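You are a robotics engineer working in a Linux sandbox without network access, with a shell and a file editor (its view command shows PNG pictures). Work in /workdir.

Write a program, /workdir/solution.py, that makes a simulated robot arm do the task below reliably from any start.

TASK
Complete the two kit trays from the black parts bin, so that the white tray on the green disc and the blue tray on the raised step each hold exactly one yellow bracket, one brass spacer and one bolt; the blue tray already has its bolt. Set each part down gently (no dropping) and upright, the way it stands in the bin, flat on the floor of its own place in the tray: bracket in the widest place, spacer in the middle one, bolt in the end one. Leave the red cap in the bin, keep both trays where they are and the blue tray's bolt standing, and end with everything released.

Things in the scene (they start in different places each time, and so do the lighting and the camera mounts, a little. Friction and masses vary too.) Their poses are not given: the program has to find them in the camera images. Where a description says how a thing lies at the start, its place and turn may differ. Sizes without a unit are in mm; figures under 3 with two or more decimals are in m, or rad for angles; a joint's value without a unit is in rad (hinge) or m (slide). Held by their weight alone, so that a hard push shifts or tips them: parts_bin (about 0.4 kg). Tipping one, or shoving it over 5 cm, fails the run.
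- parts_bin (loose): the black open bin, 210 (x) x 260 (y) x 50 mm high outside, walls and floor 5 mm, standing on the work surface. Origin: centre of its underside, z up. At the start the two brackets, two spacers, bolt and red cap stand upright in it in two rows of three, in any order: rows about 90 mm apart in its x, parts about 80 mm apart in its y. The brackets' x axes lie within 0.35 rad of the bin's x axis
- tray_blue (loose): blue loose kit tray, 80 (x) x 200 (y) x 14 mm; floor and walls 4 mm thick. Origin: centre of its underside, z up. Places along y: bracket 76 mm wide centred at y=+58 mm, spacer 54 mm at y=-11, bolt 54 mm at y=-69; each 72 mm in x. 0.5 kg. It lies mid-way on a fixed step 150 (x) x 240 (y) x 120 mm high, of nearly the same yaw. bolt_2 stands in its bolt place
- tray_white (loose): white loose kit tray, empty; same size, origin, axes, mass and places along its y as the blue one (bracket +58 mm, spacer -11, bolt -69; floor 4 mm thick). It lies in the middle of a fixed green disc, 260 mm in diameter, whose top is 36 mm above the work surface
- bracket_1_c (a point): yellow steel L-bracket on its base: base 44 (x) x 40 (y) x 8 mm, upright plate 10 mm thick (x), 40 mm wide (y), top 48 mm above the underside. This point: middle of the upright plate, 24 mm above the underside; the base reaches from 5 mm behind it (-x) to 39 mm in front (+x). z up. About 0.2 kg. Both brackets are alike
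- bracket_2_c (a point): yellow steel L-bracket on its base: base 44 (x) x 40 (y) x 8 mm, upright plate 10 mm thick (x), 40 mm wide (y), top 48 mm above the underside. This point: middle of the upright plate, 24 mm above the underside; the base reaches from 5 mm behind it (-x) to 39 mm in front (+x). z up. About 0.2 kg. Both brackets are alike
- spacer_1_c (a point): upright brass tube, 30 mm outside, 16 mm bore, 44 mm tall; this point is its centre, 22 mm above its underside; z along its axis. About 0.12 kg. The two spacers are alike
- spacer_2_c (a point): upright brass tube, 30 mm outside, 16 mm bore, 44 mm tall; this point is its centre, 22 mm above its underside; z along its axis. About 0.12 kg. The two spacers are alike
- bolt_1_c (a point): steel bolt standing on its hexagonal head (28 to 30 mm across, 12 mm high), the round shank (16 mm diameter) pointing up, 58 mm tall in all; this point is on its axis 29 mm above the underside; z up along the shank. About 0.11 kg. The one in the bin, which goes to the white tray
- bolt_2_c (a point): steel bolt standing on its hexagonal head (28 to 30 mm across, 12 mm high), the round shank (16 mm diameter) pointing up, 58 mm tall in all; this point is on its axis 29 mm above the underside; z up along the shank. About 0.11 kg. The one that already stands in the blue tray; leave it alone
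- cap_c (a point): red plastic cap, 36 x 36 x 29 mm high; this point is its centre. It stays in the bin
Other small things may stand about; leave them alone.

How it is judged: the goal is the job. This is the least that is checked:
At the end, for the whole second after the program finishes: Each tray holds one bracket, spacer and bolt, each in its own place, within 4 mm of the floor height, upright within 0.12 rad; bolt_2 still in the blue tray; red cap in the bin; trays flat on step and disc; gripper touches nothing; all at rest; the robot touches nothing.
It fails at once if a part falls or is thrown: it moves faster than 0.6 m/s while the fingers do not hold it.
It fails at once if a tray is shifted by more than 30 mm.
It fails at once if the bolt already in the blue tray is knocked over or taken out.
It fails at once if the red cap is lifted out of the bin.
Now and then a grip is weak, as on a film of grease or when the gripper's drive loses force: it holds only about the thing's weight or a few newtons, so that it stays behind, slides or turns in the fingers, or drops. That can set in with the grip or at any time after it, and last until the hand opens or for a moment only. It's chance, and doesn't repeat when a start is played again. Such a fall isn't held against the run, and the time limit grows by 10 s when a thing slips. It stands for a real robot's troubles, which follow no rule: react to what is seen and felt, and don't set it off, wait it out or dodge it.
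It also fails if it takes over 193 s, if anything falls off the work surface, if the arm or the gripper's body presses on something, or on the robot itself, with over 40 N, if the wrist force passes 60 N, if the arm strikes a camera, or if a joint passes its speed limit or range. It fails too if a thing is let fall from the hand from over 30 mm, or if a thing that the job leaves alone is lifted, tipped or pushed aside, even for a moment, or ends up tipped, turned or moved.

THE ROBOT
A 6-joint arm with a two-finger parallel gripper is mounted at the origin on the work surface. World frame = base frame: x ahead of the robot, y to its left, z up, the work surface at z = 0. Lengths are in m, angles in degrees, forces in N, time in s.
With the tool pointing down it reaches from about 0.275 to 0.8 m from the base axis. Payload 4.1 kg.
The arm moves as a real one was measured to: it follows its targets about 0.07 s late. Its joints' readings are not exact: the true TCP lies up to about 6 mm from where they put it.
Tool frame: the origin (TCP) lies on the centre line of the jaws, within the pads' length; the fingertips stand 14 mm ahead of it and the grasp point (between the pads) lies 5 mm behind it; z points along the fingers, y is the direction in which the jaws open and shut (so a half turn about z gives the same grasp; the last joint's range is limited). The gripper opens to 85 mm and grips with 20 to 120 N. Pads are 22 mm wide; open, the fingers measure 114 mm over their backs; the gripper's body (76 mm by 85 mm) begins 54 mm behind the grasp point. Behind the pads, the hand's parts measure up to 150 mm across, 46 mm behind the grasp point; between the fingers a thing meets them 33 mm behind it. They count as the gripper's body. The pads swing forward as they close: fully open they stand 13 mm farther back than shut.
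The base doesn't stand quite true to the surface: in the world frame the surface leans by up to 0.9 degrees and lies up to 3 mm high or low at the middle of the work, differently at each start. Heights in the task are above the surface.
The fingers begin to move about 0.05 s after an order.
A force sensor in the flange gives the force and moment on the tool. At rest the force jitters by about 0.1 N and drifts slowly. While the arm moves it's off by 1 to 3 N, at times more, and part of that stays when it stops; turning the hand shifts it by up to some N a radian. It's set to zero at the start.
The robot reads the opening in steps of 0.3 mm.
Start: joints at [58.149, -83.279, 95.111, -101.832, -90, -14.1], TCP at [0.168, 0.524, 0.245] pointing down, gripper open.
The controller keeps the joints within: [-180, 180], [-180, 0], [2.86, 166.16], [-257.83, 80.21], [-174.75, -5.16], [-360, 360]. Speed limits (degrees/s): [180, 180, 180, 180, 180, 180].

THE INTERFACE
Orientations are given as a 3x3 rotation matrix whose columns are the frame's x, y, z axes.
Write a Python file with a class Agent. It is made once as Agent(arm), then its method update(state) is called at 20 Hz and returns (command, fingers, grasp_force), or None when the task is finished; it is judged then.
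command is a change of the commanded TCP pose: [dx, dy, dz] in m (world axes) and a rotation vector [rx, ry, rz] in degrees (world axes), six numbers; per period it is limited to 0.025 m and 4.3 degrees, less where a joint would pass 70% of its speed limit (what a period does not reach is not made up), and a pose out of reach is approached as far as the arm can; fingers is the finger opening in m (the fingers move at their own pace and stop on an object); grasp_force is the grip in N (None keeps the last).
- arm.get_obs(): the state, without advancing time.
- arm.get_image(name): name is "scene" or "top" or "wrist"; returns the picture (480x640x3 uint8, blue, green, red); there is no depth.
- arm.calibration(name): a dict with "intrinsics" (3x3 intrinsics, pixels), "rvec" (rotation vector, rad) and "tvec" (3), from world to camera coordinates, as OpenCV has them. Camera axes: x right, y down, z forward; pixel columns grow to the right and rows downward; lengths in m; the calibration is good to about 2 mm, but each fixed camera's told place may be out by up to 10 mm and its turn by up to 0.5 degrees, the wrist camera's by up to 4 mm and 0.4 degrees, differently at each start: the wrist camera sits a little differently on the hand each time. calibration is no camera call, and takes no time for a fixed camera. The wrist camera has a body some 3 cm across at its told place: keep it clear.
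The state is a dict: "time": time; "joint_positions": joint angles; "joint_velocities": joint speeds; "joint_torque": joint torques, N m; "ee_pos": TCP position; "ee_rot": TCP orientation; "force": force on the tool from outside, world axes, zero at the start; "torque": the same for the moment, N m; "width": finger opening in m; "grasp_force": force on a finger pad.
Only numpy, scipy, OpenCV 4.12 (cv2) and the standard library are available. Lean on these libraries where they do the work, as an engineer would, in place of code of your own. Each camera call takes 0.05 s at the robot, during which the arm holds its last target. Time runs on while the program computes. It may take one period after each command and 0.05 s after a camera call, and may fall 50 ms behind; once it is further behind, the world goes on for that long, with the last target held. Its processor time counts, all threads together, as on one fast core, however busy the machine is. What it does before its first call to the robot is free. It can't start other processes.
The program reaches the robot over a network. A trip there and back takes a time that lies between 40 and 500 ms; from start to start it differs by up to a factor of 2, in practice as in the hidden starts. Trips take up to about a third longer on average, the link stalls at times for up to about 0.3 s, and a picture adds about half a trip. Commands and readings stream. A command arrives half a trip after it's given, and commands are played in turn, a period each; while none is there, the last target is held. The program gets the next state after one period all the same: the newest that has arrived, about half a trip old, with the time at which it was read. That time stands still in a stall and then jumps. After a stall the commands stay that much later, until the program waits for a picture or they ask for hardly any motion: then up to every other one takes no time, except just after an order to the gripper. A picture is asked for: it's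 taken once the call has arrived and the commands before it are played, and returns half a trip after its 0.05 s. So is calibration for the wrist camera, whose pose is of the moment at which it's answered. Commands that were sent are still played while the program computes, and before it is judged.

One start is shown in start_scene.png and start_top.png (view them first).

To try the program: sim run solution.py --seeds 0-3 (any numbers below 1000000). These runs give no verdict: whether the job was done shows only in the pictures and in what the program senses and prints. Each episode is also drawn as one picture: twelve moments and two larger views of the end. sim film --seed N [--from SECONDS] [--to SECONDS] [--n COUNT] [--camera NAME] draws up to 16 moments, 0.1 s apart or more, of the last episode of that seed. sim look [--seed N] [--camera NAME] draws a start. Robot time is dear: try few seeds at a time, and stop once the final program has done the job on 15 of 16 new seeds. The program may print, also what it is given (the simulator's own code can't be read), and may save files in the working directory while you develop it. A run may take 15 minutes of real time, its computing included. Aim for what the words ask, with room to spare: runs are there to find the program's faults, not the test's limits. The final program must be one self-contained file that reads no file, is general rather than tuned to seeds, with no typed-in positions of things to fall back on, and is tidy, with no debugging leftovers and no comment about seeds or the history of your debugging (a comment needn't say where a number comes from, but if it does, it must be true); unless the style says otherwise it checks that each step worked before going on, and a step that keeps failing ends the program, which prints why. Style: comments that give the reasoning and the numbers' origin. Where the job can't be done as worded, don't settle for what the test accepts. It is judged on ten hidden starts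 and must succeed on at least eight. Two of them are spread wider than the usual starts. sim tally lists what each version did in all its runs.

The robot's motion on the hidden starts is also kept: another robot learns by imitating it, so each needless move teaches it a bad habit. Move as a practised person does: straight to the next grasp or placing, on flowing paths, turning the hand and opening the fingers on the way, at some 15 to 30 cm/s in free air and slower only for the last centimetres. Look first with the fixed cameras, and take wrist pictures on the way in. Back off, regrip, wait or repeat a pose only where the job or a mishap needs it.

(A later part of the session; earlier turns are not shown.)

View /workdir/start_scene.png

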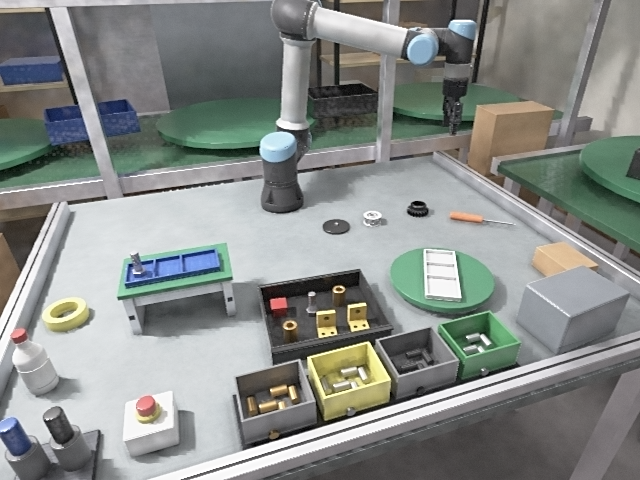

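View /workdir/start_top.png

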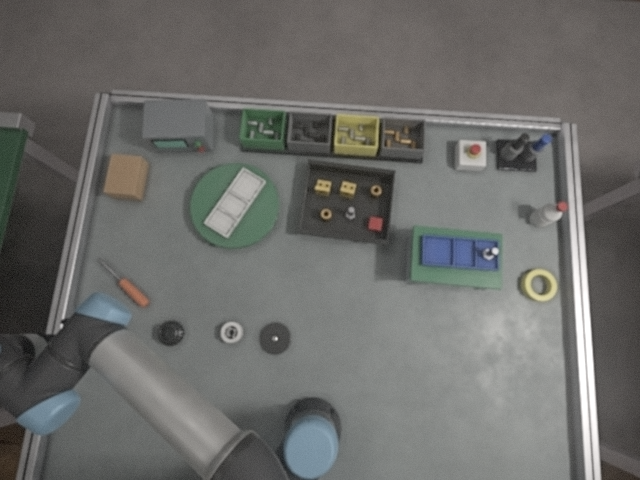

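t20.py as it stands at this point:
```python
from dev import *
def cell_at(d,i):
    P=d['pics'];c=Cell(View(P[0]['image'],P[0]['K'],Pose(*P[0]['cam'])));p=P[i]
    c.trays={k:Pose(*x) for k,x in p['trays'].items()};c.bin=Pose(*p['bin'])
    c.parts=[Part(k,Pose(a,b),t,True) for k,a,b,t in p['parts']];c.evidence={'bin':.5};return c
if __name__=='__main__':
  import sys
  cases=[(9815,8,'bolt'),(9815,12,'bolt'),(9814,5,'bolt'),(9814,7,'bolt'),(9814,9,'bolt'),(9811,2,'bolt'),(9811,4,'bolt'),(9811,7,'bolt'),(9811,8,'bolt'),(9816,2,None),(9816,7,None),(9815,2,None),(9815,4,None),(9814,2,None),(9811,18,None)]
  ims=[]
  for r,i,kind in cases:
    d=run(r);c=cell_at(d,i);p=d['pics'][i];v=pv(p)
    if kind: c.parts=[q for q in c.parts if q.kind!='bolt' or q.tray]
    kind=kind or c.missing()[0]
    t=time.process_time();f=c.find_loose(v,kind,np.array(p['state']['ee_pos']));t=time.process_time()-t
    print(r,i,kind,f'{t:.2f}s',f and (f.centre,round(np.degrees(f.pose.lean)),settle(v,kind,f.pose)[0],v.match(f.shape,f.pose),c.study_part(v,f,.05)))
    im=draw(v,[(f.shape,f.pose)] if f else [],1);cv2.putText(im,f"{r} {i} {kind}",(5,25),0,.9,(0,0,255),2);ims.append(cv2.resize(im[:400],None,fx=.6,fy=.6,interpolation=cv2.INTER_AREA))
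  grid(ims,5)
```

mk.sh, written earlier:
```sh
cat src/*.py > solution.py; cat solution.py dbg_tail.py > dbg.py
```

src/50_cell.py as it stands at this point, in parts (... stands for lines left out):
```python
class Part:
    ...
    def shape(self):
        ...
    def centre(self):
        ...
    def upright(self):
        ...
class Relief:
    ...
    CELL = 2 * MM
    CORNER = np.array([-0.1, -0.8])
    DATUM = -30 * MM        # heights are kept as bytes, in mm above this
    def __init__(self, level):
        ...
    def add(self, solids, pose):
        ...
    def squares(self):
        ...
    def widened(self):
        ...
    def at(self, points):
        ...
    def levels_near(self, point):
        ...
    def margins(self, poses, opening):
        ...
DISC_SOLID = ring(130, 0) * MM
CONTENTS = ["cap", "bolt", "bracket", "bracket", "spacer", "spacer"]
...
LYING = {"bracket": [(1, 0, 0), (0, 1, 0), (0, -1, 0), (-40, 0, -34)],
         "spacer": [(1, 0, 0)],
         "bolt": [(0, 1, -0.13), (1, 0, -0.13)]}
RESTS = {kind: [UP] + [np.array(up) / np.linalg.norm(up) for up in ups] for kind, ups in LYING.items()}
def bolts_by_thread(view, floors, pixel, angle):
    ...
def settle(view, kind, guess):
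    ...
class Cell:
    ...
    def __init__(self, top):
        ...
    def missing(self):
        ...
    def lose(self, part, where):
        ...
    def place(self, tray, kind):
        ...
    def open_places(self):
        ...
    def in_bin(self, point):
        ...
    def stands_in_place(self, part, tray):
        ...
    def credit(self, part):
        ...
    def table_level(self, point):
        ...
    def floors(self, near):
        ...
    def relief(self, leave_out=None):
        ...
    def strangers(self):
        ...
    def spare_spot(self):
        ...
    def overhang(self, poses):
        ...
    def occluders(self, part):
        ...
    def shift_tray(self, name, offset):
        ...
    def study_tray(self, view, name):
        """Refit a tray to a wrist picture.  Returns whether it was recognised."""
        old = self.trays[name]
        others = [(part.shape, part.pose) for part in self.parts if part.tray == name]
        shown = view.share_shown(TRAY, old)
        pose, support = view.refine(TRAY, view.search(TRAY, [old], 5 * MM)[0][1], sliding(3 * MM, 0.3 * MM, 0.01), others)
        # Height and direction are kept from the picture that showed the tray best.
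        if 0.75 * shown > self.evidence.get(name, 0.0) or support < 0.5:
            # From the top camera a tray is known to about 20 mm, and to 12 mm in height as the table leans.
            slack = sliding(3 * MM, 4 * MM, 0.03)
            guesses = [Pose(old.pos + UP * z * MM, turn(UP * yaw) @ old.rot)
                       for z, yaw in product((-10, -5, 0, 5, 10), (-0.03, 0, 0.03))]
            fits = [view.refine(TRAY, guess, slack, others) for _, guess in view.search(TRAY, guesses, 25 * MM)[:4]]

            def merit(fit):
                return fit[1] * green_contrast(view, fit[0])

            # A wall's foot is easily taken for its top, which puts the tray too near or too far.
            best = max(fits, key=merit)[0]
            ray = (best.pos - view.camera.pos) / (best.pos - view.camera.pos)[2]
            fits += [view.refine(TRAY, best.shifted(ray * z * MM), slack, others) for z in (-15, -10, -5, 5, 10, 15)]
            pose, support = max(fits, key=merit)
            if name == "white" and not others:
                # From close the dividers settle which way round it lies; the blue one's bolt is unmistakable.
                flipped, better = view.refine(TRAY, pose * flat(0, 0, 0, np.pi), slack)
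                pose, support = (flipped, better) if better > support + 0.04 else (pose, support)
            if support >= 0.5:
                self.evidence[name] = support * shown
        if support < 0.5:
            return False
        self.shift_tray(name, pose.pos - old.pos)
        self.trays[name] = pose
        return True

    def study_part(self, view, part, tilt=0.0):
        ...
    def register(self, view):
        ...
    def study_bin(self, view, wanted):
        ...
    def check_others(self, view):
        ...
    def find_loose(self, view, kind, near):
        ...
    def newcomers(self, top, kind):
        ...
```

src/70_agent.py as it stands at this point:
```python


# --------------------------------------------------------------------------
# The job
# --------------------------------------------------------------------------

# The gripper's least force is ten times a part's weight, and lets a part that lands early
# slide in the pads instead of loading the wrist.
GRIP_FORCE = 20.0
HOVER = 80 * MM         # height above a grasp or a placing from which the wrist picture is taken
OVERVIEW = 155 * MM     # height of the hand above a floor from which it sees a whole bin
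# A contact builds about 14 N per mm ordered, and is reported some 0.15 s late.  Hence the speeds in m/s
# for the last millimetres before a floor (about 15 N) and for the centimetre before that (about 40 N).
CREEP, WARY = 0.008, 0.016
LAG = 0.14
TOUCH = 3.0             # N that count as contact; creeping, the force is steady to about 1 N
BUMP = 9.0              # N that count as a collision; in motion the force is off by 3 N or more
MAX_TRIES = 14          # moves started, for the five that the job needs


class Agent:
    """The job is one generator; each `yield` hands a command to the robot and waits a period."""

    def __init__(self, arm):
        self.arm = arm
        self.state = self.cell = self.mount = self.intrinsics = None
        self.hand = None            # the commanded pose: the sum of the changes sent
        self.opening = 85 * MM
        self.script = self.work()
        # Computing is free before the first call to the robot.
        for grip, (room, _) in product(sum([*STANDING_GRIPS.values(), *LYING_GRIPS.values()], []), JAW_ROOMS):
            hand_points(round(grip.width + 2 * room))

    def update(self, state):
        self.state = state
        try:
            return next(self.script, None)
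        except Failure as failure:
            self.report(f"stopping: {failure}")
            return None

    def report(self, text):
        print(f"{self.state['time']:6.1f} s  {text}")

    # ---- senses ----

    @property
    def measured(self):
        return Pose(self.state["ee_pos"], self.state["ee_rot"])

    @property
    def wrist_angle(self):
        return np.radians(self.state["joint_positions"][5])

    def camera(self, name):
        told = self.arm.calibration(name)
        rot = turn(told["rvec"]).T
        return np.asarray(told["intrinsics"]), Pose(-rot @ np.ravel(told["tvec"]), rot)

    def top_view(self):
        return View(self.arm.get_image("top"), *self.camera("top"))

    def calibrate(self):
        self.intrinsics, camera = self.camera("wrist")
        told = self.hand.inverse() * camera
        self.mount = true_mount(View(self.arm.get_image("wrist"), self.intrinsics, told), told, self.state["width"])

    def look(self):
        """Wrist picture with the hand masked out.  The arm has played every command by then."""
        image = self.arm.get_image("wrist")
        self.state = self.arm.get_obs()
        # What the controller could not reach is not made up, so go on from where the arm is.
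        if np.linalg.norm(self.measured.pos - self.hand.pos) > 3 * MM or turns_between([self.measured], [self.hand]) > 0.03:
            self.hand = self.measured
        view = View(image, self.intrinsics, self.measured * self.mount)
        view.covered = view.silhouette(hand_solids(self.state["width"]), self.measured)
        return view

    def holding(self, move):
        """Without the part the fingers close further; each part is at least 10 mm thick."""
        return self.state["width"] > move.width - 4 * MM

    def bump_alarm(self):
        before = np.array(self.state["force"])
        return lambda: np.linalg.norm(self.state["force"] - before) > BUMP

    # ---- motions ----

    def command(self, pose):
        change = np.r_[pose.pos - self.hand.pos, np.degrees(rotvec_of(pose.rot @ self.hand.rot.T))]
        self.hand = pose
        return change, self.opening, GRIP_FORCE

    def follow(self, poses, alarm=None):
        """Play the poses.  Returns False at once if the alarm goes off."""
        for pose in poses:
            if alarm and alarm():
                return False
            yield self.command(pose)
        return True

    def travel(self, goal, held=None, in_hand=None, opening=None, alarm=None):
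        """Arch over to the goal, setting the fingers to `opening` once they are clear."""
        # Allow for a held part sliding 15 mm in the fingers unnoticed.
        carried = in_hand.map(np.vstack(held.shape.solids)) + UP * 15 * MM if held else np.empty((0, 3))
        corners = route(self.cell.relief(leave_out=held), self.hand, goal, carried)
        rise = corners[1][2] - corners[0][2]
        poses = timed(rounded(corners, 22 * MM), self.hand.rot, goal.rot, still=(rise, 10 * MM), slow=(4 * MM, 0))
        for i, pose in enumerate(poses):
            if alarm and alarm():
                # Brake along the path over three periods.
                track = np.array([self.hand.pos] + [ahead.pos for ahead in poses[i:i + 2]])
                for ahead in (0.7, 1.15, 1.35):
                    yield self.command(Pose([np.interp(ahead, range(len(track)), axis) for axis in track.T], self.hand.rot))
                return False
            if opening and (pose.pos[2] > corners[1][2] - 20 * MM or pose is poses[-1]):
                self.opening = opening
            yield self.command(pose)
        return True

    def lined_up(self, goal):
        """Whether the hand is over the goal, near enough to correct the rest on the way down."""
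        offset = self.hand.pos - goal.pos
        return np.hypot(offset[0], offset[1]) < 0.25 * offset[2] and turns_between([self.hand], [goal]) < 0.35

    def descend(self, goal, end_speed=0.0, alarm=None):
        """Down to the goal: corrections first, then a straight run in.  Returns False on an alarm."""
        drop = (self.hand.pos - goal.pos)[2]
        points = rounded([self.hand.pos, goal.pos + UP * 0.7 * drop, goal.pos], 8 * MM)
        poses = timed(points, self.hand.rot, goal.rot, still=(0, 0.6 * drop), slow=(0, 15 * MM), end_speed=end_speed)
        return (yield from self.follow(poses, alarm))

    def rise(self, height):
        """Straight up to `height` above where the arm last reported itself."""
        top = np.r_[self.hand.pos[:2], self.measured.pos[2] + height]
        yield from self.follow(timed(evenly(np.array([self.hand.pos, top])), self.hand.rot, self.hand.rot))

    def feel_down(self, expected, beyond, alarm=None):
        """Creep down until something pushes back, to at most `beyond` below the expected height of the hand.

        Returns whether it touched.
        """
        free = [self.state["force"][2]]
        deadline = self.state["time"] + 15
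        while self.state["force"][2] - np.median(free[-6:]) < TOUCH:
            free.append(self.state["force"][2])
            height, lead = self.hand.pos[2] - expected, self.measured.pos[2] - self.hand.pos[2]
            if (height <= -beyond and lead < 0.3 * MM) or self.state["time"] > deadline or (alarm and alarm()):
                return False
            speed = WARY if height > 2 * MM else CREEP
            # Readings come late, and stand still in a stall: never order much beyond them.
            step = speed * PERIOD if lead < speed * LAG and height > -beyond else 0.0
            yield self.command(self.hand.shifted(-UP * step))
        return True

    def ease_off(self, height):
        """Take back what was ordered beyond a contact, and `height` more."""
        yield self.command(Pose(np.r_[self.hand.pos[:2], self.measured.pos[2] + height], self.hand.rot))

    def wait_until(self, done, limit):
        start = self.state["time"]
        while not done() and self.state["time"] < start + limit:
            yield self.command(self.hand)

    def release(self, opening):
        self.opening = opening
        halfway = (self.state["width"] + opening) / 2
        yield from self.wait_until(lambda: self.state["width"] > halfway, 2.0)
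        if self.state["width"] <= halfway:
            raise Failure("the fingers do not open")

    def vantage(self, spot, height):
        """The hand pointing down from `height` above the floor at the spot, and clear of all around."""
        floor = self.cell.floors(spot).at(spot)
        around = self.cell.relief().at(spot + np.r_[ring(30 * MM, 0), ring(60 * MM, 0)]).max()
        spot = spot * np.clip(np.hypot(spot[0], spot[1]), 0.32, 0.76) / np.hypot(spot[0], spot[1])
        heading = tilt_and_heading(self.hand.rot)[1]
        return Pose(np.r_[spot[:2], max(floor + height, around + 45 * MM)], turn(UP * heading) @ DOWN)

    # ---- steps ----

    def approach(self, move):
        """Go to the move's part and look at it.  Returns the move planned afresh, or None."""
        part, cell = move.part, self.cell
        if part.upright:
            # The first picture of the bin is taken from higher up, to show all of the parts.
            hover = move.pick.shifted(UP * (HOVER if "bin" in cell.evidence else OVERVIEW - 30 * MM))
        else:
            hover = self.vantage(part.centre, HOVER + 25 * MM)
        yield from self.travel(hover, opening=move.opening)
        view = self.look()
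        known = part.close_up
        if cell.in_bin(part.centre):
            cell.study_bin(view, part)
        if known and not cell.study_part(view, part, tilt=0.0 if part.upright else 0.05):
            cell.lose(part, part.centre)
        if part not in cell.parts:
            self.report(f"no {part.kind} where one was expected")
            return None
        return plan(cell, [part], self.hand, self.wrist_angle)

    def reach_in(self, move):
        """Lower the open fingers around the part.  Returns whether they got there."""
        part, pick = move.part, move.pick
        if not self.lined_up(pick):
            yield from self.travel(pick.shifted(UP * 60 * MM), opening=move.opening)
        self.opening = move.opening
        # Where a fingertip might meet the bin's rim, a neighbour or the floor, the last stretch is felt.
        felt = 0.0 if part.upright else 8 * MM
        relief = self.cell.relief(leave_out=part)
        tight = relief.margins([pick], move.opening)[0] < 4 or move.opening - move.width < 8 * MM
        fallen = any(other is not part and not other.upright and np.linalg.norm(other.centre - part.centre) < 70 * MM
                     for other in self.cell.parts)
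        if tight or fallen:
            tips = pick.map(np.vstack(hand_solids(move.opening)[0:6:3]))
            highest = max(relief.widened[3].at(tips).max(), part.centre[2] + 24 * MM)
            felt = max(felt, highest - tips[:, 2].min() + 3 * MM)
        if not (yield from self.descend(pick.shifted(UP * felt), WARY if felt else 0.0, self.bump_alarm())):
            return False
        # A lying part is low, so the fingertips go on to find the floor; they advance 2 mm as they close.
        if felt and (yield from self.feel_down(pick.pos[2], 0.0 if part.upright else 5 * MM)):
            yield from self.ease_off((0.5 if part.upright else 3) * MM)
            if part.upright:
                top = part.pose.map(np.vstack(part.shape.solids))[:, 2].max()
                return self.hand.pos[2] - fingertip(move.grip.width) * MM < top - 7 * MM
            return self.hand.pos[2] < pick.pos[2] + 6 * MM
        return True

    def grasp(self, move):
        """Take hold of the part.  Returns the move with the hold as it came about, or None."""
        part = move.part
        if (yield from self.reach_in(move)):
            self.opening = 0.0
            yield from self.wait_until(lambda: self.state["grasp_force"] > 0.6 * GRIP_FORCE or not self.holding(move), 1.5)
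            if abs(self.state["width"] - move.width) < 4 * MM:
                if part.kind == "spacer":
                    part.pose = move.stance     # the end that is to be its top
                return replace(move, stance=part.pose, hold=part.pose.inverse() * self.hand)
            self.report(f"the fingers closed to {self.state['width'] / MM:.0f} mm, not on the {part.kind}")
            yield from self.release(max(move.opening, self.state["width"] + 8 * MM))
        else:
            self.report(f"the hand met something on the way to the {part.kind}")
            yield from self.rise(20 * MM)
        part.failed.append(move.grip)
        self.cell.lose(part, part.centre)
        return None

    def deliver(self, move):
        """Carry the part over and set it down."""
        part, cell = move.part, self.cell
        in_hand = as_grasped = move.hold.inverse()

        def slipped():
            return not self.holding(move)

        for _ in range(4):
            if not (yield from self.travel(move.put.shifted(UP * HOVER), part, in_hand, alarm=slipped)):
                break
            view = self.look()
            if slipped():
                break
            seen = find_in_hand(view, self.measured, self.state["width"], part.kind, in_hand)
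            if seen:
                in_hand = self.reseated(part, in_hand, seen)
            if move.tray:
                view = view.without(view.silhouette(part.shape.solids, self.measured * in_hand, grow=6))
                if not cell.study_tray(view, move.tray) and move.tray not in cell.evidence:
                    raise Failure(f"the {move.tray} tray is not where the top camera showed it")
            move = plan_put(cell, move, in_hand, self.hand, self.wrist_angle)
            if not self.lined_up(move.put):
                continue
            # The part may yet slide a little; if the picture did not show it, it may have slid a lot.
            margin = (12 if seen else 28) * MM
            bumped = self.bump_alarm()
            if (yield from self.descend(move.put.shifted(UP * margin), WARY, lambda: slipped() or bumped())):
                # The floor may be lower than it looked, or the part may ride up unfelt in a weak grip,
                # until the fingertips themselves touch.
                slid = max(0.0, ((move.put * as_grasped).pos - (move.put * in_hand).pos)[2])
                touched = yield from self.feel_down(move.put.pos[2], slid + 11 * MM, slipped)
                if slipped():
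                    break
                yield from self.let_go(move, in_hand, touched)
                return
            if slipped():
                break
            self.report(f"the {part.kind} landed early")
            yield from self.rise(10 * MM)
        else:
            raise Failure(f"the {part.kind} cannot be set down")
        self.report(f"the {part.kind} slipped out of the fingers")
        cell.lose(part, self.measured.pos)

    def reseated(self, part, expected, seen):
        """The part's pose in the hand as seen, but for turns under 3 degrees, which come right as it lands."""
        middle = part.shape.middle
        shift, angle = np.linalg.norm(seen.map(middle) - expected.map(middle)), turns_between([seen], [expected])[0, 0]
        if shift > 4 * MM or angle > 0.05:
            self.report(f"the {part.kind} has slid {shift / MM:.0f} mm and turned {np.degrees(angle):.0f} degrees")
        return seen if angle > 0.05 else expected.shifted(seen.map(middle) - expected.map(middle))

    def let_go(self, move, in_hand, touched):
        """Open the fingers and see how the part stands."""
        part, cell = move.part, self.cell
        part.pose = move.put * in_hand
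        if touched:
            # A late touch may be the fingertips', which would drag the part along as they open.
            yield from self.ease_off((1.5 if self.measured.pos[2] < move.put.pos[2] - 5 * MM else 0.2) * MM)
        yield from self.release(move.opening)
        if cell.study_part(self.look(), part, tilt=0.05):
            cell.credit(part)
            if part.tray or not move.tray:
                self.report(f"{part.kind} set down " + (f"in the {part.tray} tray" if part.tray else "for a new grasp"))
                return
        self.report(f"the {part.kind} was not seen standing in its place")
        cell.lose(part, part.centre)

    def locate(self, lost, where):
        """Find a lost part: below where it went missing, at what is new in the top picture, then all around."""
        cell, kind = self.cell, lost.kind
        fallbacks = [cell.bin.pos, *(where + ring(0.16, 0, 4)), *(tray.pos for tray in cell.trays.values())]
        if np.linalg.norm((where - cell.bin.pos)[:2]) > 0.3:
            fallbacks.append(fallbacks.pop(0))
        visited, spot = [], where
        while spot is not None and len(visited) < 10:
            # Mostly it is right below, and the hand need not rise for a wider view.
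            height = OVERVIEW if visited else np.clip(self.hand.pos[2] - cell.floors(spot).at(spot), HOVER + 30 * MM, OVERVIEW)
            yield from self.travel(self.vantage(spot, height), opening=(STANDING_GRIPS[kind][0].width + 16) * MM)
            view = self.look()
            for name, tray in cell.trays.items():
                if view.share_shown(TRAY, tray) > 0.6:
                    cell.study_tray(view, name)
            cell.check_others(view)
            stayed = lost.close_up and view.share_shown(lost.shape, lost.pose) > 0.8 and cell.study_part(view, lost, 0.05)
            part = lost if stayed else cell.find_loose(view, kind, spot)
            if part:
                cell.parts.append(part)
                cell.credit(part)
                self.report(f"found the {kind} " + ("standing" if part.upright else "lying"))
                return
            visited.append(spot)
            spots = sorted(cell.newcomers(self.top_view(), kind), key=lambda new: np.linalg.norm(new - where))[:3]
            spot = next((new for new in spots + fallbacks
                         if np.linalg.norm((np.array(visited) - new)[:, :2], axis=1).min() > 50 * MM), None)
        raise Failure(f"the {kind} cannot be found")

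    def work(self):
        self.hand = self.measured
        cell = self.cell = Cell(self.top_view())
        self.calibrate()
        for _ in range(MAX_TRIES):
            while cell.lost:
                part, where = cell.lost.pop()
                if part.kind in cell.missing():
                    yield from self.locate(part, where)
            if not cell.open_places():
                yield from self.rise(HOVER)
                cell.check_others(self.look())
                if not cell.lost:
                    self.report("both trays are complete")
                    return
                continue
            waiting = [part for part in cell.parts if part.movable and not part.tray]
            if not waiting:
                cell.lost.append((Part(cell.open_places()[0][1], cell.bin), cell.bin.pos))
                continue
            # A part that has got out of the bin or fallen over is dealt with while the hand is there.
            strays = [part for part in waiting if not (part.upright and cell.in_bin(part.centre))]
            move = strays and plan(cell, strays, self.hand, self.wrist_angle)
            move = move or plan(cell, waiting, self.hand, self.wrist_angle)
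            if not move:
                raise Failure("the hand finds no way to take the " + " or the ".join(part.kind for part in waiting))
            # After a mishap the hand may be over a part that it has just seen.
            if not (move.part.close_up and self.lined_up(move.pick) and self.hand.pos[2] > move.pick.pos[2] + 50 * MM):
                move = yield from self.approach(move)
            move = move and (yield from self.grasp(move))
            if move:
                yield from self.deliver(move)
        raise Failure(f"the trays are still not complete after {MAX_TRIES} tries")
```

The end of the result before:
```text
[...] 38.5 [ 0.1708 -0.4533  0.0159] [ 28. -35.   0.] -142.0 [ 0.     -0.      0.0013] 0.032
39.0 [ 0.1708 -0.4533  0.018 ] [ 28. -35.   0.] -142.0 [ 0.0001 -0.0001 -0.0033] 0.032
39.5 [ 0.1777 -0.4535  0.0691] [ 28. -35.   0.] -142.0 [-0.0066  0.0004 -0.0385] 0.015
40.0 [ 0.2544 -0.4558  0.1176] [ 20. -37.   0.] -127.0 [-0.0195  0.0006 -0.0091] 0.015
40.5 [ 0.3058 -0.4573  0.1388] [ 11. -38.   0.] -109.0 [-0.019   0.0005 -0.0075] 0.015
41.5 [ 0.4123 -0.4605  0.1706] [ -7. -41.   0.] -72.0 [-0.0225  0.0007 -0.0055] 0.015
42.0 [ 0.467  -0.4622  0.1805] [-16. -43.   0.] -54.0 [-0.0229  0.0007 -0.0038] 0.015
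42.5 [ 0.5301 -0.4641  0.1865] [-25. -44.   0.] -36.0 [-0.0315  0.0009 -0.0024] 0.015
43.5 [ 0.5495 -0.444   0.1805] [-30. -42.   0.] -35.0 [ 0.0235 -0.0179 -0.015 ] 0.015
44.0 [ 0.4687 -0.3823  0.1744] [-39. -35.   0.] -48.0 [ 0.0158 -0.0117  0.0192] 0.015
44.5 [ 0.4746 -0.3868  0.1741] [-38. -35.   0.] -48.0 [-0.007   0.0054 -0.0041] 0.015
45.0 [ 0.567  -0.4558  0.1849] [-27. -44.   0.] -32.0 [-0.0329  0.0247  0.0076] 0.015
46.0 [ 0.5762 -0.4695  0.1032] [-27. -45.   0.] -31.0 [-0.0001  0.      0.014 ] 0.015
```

```bash
cd /workdir && cat > t23.py <<'E'
from t20 import *
o=[]
for s in range(24):
    v=view(load(s),'top');T=find_trays(v)
    r=[]
    for n in T:
        p=T[n];q=view.__class__ and v.refine(TRAY,v.search(TRAY,[p*flat(0,0,0,np.pi)],6*MM,1)[0][1],sliding(5*MM),reaches=(2,2))[0]
        r.append(round(v.search(TRAY,[p],0,1)[0][0]-v.search(TRAY,[q],0,1)[0][0],3))
    o.append(r)
print(np.array(o).T)
for r in (29818,29819,32424,32425,32428,32429,3401,3674,9811,9814,9815,9816):
    d=run(r);P=d['pics']
    for i,p in enumerate(P[:-1]):
        if p['name']=='wrist' and p['who'] in('deliver','locate') and not any(t=='white' for *_,t in p['parts']):
            v=pv(p);T=Pose(*P[i+1]['trays']['white']);sh=v.share_shown(TRAY,T)
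            if sh>0.15:
                sl=sliding(3*MM,4*MM,.03);print(r,i,p['who'],f"shown {sh:.2f} sup {v.refine(TRAY,T,sl)[1]:.2f} flip {v.refine(TRAY,T*flat(0,0,0,np.pi),sl)[1]:.2f}", 'FLIPPED' if abs(wrap(T.yaw-Pose(*P[1]['trays']['white']).yaw))>1 else '')
E
python3 t23.py
```

```text
[[0.075 0.049 0.098 0.142 0.086 0.077 0.025 0.136 0.076 0.066 0.05  0.057 0.073 0.062 0.121 0.108 0.106 0.064 0.051 0.126 0.069 0.139 0.116 0.091]
 [0.133 0.06  0.159 0.067 0.074 0.099 0.081 0.123 0.089 0.115 0.084 0.071 0.085 0.117 0.092 0.061 0.104 0.117 0.103 0.055 0.058 0.133 0.081 0.075]]
29818 2 deliver shown 0.94 sup 0.72 flip 0.60 
29819 2 deliver shown 0.82 sup 0.93 flip 0.69 
29819 3 deliver shown 0.75 sup 0.92 flip 0.67 
32424 2 deliver shown 0.85 sup 0.83 flip 0.66 
32425 12 deliver shown 0.97 sup 0.82 flip 0.66 
32428 2 deliver shown 0.90 sup 0.81 flip 0.66 
32429 2 deliver shown 0.90 sup 0.82 flip 0.65 
3401 2 deliver shown 0.77 sup 0.85 flip 0.65 
3674 4 deliver shown 0.96 sup 0.80 flip 0.62 
9811 2 locate shown 0.30 sup 0.48 flip 0.46 
9811 4 locate shown 0.92 sup 0.97 flip 0.75 
9811 6 locate shown 0.45 sup 0.94 flip 0.76 
9811 14 deliver shown 0.56 sup 0.93 flip 0.77 
9814 2 locate shown 0.90 sup 0.96 flip 0.78 
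9814 5 locate shown 0.92 sup 0.96 flip 0.73 
9814 13 locate shown 0.91 sup 0.95 flip 0.77 
9814 15 deliver shown 0.90 sup 0.86 flip 0.71 
9815 10 deliver shown 0.91 sup 0.71 flip 0.58 
9816 2 locate shown 0.78 sup 0.93 flip 0.74 
9816 4 deliver shown 0.68 sup 0.92 flip 0.71
```

```bash
cd /workdir && python3 - <<'E'
s=open('/workdir/src/50_cell.py').read()
s=s.replace('''        shown = view.share_shown(TRAY, old)
        pose, support''','''        shown = view.share_shown(TRAY, old)
        if shown < 0.25:
            return False
        pose, support''')
s=s.replace('''            if name == "white" and not others:
                # From close the dividers settle which way round it lies; the blue one's bolt is unmistakable.
                flipped, better = view.refine(TRAY, pose * flat(0, 0, 0, np.pi), slack)
                pose, support = (flipped, better) if better > support + 0.04 else (pose, support)''','''            if name == "white" and not others and shown > 0.6:
                # From close the dividers settle which way round it lies: by 0.12 or more in sample pictures.
                flipped, better = view.refine(TRAY, pose * flat(0, 0, 0, np.pi), slack)
                pose, support = (flipped, better) if better > support + 0.06 else (pose, support)''')
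open('/workdir/src/50_cell.py','w').write(s)
s=open('/workdir/src/70_agent.py').read()
s=s.replace('''            if move.tray:
                view = view.without(view.silhouette(part.shape.solids, self.measured * in_hand, grow=6))
                if not cell.study_tray(view, move.tray) and move.tray not in cell.evidence:
                    raise Failure(f"the {move.tray} tray is not where the top camera showed it")
''','''            if move.tray and not self.sight_tray(view, move, in_hand):
                # A tilted hand's camera may look past the tray: take it in from straight above.
                above = self.vantage(cell.trays[move.tray].pos, OVERVIEW)
                if not (yield from self.travel(above, part, in_hand, alarm=slipped)):
                    break
                if not self.sight_tray(self.look(), move, in_hand):
                    raise Failure(f"the {move.tray} tray is not where the top camera showed it")
''')
s=s.replace('''    def reseated(self''','''    def sight_tray(self, view, move, in_hand):
        """Refit the move's tray behind the held part.  Returns whether it has been seen from close, now or before."""
        held = view.silhouette(move.part.shape.solids, self.measured * in_hand, grow=6)
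        return self.cell.study_tray(view.without(held), move.tray) or move.tray in self.cell.evidence

    def reseated(self''')
open('/workdir/src/70_agent.py','w').write(s)
E
sh mk.sh; sim run dbg.py --seeds 102,106,107,108 2>&1 | tail -90
```

```text
seed 102: ran (51.37 s, 0.61 s of it while the program computed)
  peaks (forces smoothed over 0.04 s; joint_speed as a share of its limit): {'wrist_N': 12.98, 'joint_speed': 0.48}
  printed:
    log 15068
      10.0 s     touch True 2.7 mm, tilt 0
      10.5 s  spacer set down in the blue tray
      18.7 s     touch True 1.9 mm, tilt 0
      19.3 s  bracket set down in the blue tray
      27.1 s     touch True 2.3 mm, tilt 0
      27.7 s  bolt set down in the white tray
      34.9 s     touch True 2.7 mm, tilt 0
      35.5 s  spacer set down in the white tray
      48.3 s     touch True 2.0 mm, tilt 0
      49.2 s  bracket set down in the white tray
      50.0 s  both trays are complete
seed 106: ran (45.49 s, 0.75 s of it while the program computed)
  peaks (forces smoothed over 0.04 s; joint_speed as a share of its limit): {'wrist_N': 19.74, 'joint_speed': 0.39}
  printed:
    log 15071
       8.6 s     touch True -0.9 mm, tilt 0
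       9.0 s  bolt set down in the white tray
      15.2 s     touch True 3.4 mm, tilt 0
      15.7 s  bracket set down in the white tray
      24.8 s     touch True -2.5 mm, tilt 0
      25.3 s  spacer set down in the blue tray
      34.2 s     touch True -1.3 mm, tilt 0
      34.7 s  spacer set down in the white tray
      42.8 s     touch True 2.2 mm, tilt 0
      43.4 s  bracket set down in the blue tray
      44.2 s  both trays are complete
seed 107: ran (52.94 s, 0.73 s of it while the program computed)
  peaks (forces smoothed over 0.04 s; joint_speed as a share of its limit): {'wrist_N': 10.32, 'joint_speed': 0.46}
  printed:
    log 15070
       8.9 s     touch True 0.4 mm, tilt 0
       9.4 s  spacer set down in the blue tray
      16.5 s     touch True -0.7 mm, tilt 0
      17.1 s  bracket set down in the blue tray
      27.0 s     touch True -0.9 mm, tilt 0
      27.5 s  bolt set down in the white tray
      38.4 s     touch True 1.1 mm, tilt 0
      38.9 s  spacer set down in the white tray
      50.3 s     touch True 0.4 mm, tilt 0
      50.8 s  bracket set down in the white tray
      51.6 s  both trays are complete
seed 108: ran (47.78 s, 0.68 s of it while the program computed)
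  peaks (forces smoothed over 0.04 s; joint_speed as a share of its limit): {'wrist_N': 16.48, 'joint_speed': 0.47}
  printed:
    log 15072
       7.3 s  the bolt has slid 1 mm and turned 3 degrees
      10.1 s     touch True -3.3 mm, tilt 1
      10.6 s  bolt set down in the white tray
      20.0 s     touch True -1.5 mm, tilt 0
      20.5 s  spacer set down in the blue tray
      29.2 s     touch True -1.2 mm, tilt 0
      29.7 s  spacer set down in the white tray
      36.8 s     touch True 19.6 mm, tilt 0
      37.4 s  bracket set down in the white tray
      45.1 s     touch True 1.3 mm, tilt 0
      45.6 s  bracket set down in the blue tray
      46.4 s  both trays are complete
seed 102 drawn, picture: /workdir/pics/film_57_102.png
seed 106 drawn, picture: /workdir/pics/film_57_106.png
seed 107 drawn, picture: /workdir/pics/film_57_107.png
seed 108 drawn, picture: /workdir/pics/film_57_108.png
4 run
```

```bash
cd /workdir && cat > t24.py <<'E'
from t20 import *
import sys
d=run(sys.argv[1]);a,b=map(float,sys.argv[2:4])
print([(i,p['who'],round(p['state']['time'],1)) for i,p in enumerate(d['pics'])])
for st,hp,hr,o,t in d['log']:
    if a<st['time']<b: print(round(st['time'],2),hp,round(st['ee_pos'][2],4),np.round(st['force'],1),round(st['width'],4),round(st['grasp_force'],1))
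E
python3 t24.py 15072 32 37.5 | awk 'NR%2==1'; sim tally | tail -2
```

```text
[(0, 'work', 0.0), (1, 'approach', 2.9), (2, 'deliver', 7.3), (3, 'let_go', 10.6), (4, 'approach', 14.0), (5, 'deliver', 17.5), (6, 'let_go', 20.5), (7, 'approach', 22.8), (8, 'deliver', 27.0), (9, 'let_go', 29.7), (10, 'approach', 32.4), (11, 'deliver', 36.0), (12, 'let_go', 37.4), (13, 'approach', 40.0), (14, 'deliver', 43.2), (15, 'let_go', 45.6), (16, 'work', 46.4), (17, 'main', 46.4)]
32.06 [0.4428 0.2957 0.1184] 0.1428 [-0.5  0.   0.4] 0.0261 0.0
32.17 [0.4424 0.2971 0.1142] 0.1313 [-0.7  1.  -0.3] 0.0261 0.0
32.48 [0.4423 0.2974 0.11  ] 0.114 [-0.2 -0.1 -0.1] 0.0261 0.0
32.58 [0.4423 0.2983 0.0976] 0.1138 [-0.5 -0.4  0.4] 0.0261 0.0
32.67 [0.4422 0.299  0.077 ] 0.1096 [-0.6 -0.2  1.2] 0.0261 0.0
32.76 [0.4422 0.299  0.0583] 0.1001 [-1.2 -0.5  0.4] 0.0261 0.0
32.88 [0.4422 0.299  0.0479] 0.079 [-0.7 -0.4 -0.3] 0.0261 0.0
32.98 [0.4422 0.299  0.0412] 0.0599 [-0.5  0.3 -0.7] 0.0261 0.0
33.08 [0.4422 0.299  0.0354] 0.0478 [-1.  -0.8 -0.8] 0.0261 0.0
33.18 [0.4422 0.299  0.0339] 0.041 [-0.2 -0.5 -0.6] 0.0261 0.0
33.27 [0.4422 0.299  0.0339] 0.0359 [ 0.2 -0.1 -0.3] 0.0261 0.0
33.38 [0.4422 0.299  0.0339] 0.0337 [-0.1 -0.4  0.3] 0.019 0.0
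33.48 [0.4422 0.299  0.0354] 0.0339 [-0.2 -0.   0.2] 0.0096 25.8
33.58 [0.4423 0.2988 0.044 ] 0.0339 [ 0.2 -0.2 -0.1] 0.0096 25.8
33.67 [0.4427 0.2979 0.062 ] 0.0352 [-0.5 -0.5 -2.2] 0.0096 25.6
33.77 [0.4447 0.2925 0.0875] 0.043 [-1.  -0.4 -2.9] 0.0096 25.6
33.88 [0.4499 0.2791 0.1114] 0.0601 [-0.8 -0.1 -3.1] 0.0096 25.6
33.98 [0.4573 0.2599 0.1303] 0.0849 [-1.1  0.8 -1.9] 0.0096 25.6
34.02 [0.4655 0.2385 0.1463] 0.0956 [-0.4  0.2 -1. ] 0.0096 25.6
34.17 [0.4739 0.2167 0.1617] 0.128 [ 0.2  1.6 -0.2] 0.0096 25.6
34.28 [0.4827 0.1936 0.1748] 0.1436 [-0.3  0.2 -1.7] 0.0096 25.6
34.38 [0.4924 0.1682 0.181 ] 0.159 [-0.8  0.3 -1.6] 0.0096 25.6
34.48 [0.5025 0.1421 0.182 ] 0.1717 [-0.6 -0.5  0.6] 0.0096 25.6
34.58 [0.5125 0.116  0.182 ] 0.1799 [-1.7  0.1 -1.1] 0.0096 25.6
34.67 [0.5225 0.0899 0.182 ] 0.1819 [-0.1  0.4 -1.1] 0.0096 25.6
34.77 [0.5326 0.0638 0.182 ] 0.1819 [-0.3 -0.2 -1.1] 0.0096 25.6
34.88 [0.5426 0.0376 0.1818] 0.1819 [ 0.6 -0.3 -1.7] 0.0096 25.6
34.97 [0.5526 0.0115 0.1811] 0.1819 [-0.2 -0.1 -2. ] 0.0096 25.6
35.08 [ 0.5627 -0.0146  0.1799] 0.1817 [ 0.  -0.6 -1.6] 0.0096 25.6
35.18 [ 0.5727 -0.0407  0.1785] 0.1811 [-0.8  0.4 -1.7] 0.0096 25.6
35.27 [ 0.5827 -0.0667  0.1771] 0.1801 [-0.8  1.2 -1.9] 0.0096 25.6
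35.38 [ 0.5927 -0.0928  0.1756] 0.1787 [-0.8  0.7 -1.6] 0.0096 25.6
35.48 [ 0.6023 -0.1178  0.1727] 0.1773 [ 0.3  0.5 -2.3] 0.0096 25.6
35.58 [ 0.6085 -0.134   0.1639] 0.1758 [ 0.4  0.1 -2.7] 0.0096 25.6
35.66 [ 0.6108 -0.14    0.1523] 0.174 [-0.5  0.8 -2.3] 0.0096 25.6
35.77 [ 0.6114 -0.1414  0.148 ] 0.1664 [ 1.2 -1.7 -0.4] 0.0096 25.6
36.08 [ 0.6116 -0.1412  0.144 ] 0.1476 [-0.2  0.1 -1.2] 0.0096 25.6
36.17 [ 0.612  -0.1405  0.1321] 0.1476 [-0.3 -0.3 -0.5] 0.0096 25.6
36.26 [ 0.6123 -0.1401  0.1131] 0.1446 [ 0.2 -0.6  0.2] 0.0096 25.6
36.38 [ 0.6123 -0.1401  0.0984] 0.1318 [ 0.2 -0.4 -0.4] 0.0096 25.6
36.48 [ 0.6123 -0.1401  0.0907] 0.1119 [-0.5  0.6 -2.4] 0.0096 25.6
36.58 [ 0.6123 -0.1401  0.0841] 0.0984 [ 0.1  0.2 -3.3] 0.0096 25.6
36.58 [ 0.6123 -0.1401  0.0792] 0.0984 [ 0.1  0.2 -3.3] 0.0096 25.6
36.77 [ 0.6123 -0.1401  0.0792] 0.0869 [ 0.1 -0.3 -1.8] 0.0096 25.6
36.88 [ 0.6123 -0.1401  0.087 ] 0.0851 [ 0.   0.6 -0.2] 0.0096 25.6
36.98 [ 0.6123 -0.1401  0.087 ] 0.0796 [ 0.1 -0.1 -2.7] 0.0096 25.6
37.07 [ 0.6123 -0.1401  0.087 ] 0.0825 [-1.6 -0.1 -1.6] 0.0096 25.6
37.16 [ 0.6122 -0.1398  0.0885] 0.0871 [-0.  -0.1  0.1] 0.0192 0.0
version 11, dbg.py: 4 runs, on seeds 102,106-108; peak wrist force 20 N, highest fall 8 mm, largest shift of a thing to be left alone 0 mm
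The program as it stands hasn't run.
```

```bash
cd /workdir && cat > t25.py <<'E'
from t20 import *
for r in (29818,29819,32424,32425,32428,32429,3401,3674,15068,15070,15071,15072):
    d=run(r);L=d['log'];T=np.array([l[0]['time'] for l in L]);F=np.array([l[0]['force'][2] for l in L]);Z=np.array([l[1][2] for l in L]);M=np.array([l[0]['ee_pos'][2] for l in L])
    for p in d['pics']:
        if p['who']=='let_go':
            k=np.searchsorted(T,p['state']['time'])-1;j=k-20+np.argmin(Z[k-20:k]);
            while Z[j+1]<=Z[j]+1e-9 and j<k: j+=1
            i=j
            while Z[i-1]-Z[i]<0.0009 and i>0: i-=1
            rise=[F[n]-np.median(F[n-8:n]) for n in range(i,j-1)] or [0]
            b=np.median(F[j-8:j])
            print(r,f"{T[j]:.1f} n={j-i} maxfree {max(rise):.1f} then",np.round(F[j-1:j+7]-b,1),'lead',np.round((M-Z)[j]*1000,1))
E
python3 t25.py
```

```text
29818 9.5 n=25 maxfree 0.5 then [ 0.1  0.   4.7  8.5 11.6  2.7  1.2  1.2] lead 1.4
29818 17.5 n=21 maxfree 0.6 then [ 0.2  0.3  3.4  7.5 10.8  2.   0.2  1.7] lead 1.3
29818 27.2 n=41 maxfree 1.0 then [ 0.2  1.3  1.7  1.4  1.1  0.2 -0.7 -0.6] lead -0.2
29818 34.8 n=17 maxfree 1.0 then [-0.2 -0.1  7.9  7.9  7.   2.7  1.3  1.5] lead 1.3
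29818 42.3 n=19 maxfree 0.3 then [-0.6 -0.5  5.6  3.8  6.6  2.6  1.2  1.8] lead 0.9
29819 10.4 n=16 maxfree 1.0 then [ 0.1  0.2  4.4 11.1 11.2  1.   1.1  1.5] lead 2.0
29819 19.3 n=21 maxfree 0.7 then [-0.1  0.1  6.7 10.9 14.7  3.2  1.   1. ] lead 1.3
29819 30.7 n=25 maxfree 2.6 then [-0.1  0.2  9.2  7.3 12.5  8.4 -0.   1.6] lead 1.8
29819 40.0 n=28 maxfree 0.8 then [ 0.1 -0.1  4.3  6.4 10.1  1.4  0.6  1.5] lead 1.1
29819 49.2 n=25 maxfree 0.6 then [-0.1 -0.1  4.2  9.4 12.6  7.6  0.4  0.4] lead 1.4
32424 9.4 n=31 maxfree 0.6 then [-0.3 -0.2  4.8  8.4 11.8  5.1 -0.2  1.3] lead 1.3
32424 18.0 n=31 maxfree 0.9 then [0.2 0.3 6.6 9.5 9.3 9.3 9.3 9.3] lead 1.2
32424 27.9 n=26 maxfree 0.6 then [ 0.2 -0.2  3.2  6.3  6.5  7.1  0.3  1.9] lead 1.2
32424 36.8 n=24 maxfree 1.5 then [ 0.  -0.1  3.6  6.3 11.6 14.2  2.   2. ] lead 1.4
32424 45.9 n=32 maxfree 0.7 then [-0.   0.1  6.8 10.8 11.  14.3  0.8  1.4] lead 1.3
32425 9.9 n=21 maxfree 0.6 then [ 0.1  0.3  3.3 14.6 13.5 11.1  4.7  1.2] lead 2.0
32425 18.7 n=24 maxfree 0.8 then [-0.4  0.1  4.4  3.1  5.7 10.4  4.3  1.9] lead 1.2
32425 34.7 n=30 maxfree 0.8 then [ 0.1  0.2  7.6  8.2  7.7 10.8  9.3 -0.2] lead 1.1
32425 42.5 n=23 maxfree 0.5 then [-0.1 -0.1 11.7 14.2 13.  12.5  3.2  0.3] lead 1.4
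32428 8.6 n=18 maxfree 0.9 then [ 0.2  0.1  5.5  9.  12.4  2.5  1.4  1.5] lead 1.1
32428 17.9 n=22 maxfree 0.9 then [ 0.1  0.4  9.5 16.4 19.4  0.6  1.   1. ] lead 1.3
32428 25.7 n=18 maxfree 1.1 then [ 0.3  2.7  5.9  9.6 12.3  1.4  2.1  2.1] lead 1.0
32428 33.1 n=17 maxfree 1.0 then [-0.2  0.3 13.1 13.1 15.2  2.7  1.1  1.4] lead 1.4
32428 43.4 n=22 maxfree 1.1 then [ 0.1  0.1  5.2  9.  12.5  2.5  1.3  1.7] lead 1.2
32429 7.6 n=21 maxfree 0.6 then [ 0.3  0.3  7.2 11.5 14.4  4.1  1.5  1.4] lead 1.3
32429 14.4 n=27 maxfree 1.3 then [-0.   2.2  9.1 14.6 17.2 12.1 -0.2  1.1] lead 1.2
32429 22.2 n=23 maxfree 0.7 then [ 0.  -0.   6.   9.1 12.1  3.9  0.8  1.3] lead 1.4
32429 30.9 n=18 maxfree 0.6 then [0.2 0.2 5.3 4.5 6.8 2.8 2.  1.6] lead 0.7
32429 39.6 n=20 maxfree 0.9 then [ 0.1  0.1  9.  10.5 18.4 16.1  0.9  1.7] lead 2.8
3401 9.9 n=26 maxfree 0.8 then [ 0.   0.1 12.4 15.  15.4 12.6  0.1  1.4] lead 1.4
3401 17.9 n=26 maxfree 1.0 then [-0.2  0.1  4.8 11.7 18.3  9.6  0.1  1.4] lead 1.5
3401 27.6 n=26 maxfree 0.9 then [-0.1 -0.   3.9  7.6 10.1  7.6 -0.3  1.3] lead 1.5
3401 40.0 n=22 maxfree 0.9 then [ 0.1 -0.4  3.   6.3  8.6 10.3  0.1  2. ] lead 1.3
3401 48.9 n=32 maxfree 1.0 then [ 0.  -0.2  6.9 11.2 12.8  6.6  1.2  2.2] lead 1.2
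3674 15.2 n=28 maxfree 0.8 then [ 0.   0.2  5.7  5.5  8.5 11.6  1.9  1. ] lead 1.3
3674 24.4 n=35 maxfree 1.0 then [-0.2  0.1  5.   5.3  9.  11.1  0.3  1. ] lead 1.3
3674 32.6 n=22 maxfree 0.4 then [ 0.  -0.2  6.1  7.1  6.9  9.2  1.3  1.3] lead 1.0
3674 40.0 n=31 maxfree 1.0 then [ 0.1  0.1  5.9  9.6 13.7 12.   1.1  1.4] lead 1.2
3674 48.1 n=31 maxfree 0.8 then [ 0.2  1.8  8.2 12.8 15.8 13.8  0.9  1.3] lead 1.3
15068 9.9 n=22 maxfree 0.7 then [ 0.6  0.1  7.1 14.2 14.6 13.6  7.8  1.2] lead 1.4
15068 18.7 n=24 maxfree 0.6 then [ 0.4  0.1  8.4  7.   9.2 13.9  5.8  1.8] lead 1.4
15068 27.1 n=25 maxfree 0.8 then [-0.   2.6  8.7 11.7 10.8 11.8  7.2  0.3] lead 1.2
15068 34.9 n=23 maxfree 0.7 then [-0.5  0.1  6.1 10.3 12.5 11.9  3.9 -0.3] lead 1.2
15068 48.3 n=27 maxfree 0.7 then [ 1.6  2.7  6.9  8.2 10.8 11.4 10.9  8.3] lead 1.4
15070 8.9 n=29 maxfree 0.7 then [ 0.1 -0.1  3.3  6.7  7.8 11.4  1.3  1. ] lead 1.0
15070 16.5 n=32 maxfree 0.8 then [ 0.1  0.2  4.9  4.9  4.6  4.  -0.3  1.8] lead 1.1
15070 26.9 n=33 maxfree 0.7 then [ 0.   0.4  6.6  9.9  9.8 11.6  0.1  1.1] lead 1.4
15070 38.3 n=30 maxfree 0.8 then [-0.3 -0.2  4.9  9.  12.1  9.9 -0.5  0.8] lead 1.2
15070 50.2 n=26 maxfree 0.8 then [ 0.1  0.3  4.9  7.5 10.6 12.9  1.   2.3] lead 1.5
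15071 8.5 n=29 maxfree 1.0 then [-0.1 -0.   4.  11.3 16.6  7.7 -0.1  1.4] lead 1.4
15071 15.2 n=18 maxfree 1.0 then [-0.6 -0.2 14.6 17.3 22.  11.9  0.8  1.5] lead 2.4
15071 24.8 n=32 maxfree 1.0 then [-0.  -0.2  5.1  8.7 12.4  6.  -0.   1.3] lead 1.3
15071 34.2 n=31 maxfree 1.0 then [-0.2  2.9  7.8  8.8 14.9  8.  -0.2  1.1] lead 1.2
15071 42.8 n=30 maxfree 1.6 then [ 0.7  1.   6.3 10.2  9.3 10.7  4.9  0.5] lead 1.2
15072 10.1 n=40 maxfree 0.5 then [ 0.1  0.   5.   8.7 11.8  9.8  0.8  1.3] lead 1.2
15072 20.0 n=33 maxfree 0.6 then [-0.  -0.   3.4  4.   4.3  2.1  0.7  1. ] lead 1.1
15072 29.2 n=30 maxfree 1.0 then [ 0.1 -0.1  3.4  7.1  9.2  7.1  0.   0.8] lead 1.1
15072 36.8 n=2 maxfree -1.5 then [ 0.   1.5  3.5  3.2  1.7  0.6 -2.   1.7] lead 7.7
15072 45.1 n=24 maxfree 1.0 then [-0.5  0.6  3.8 11.3 17.3 11.5 -0.   1.4] lead 1.4
```

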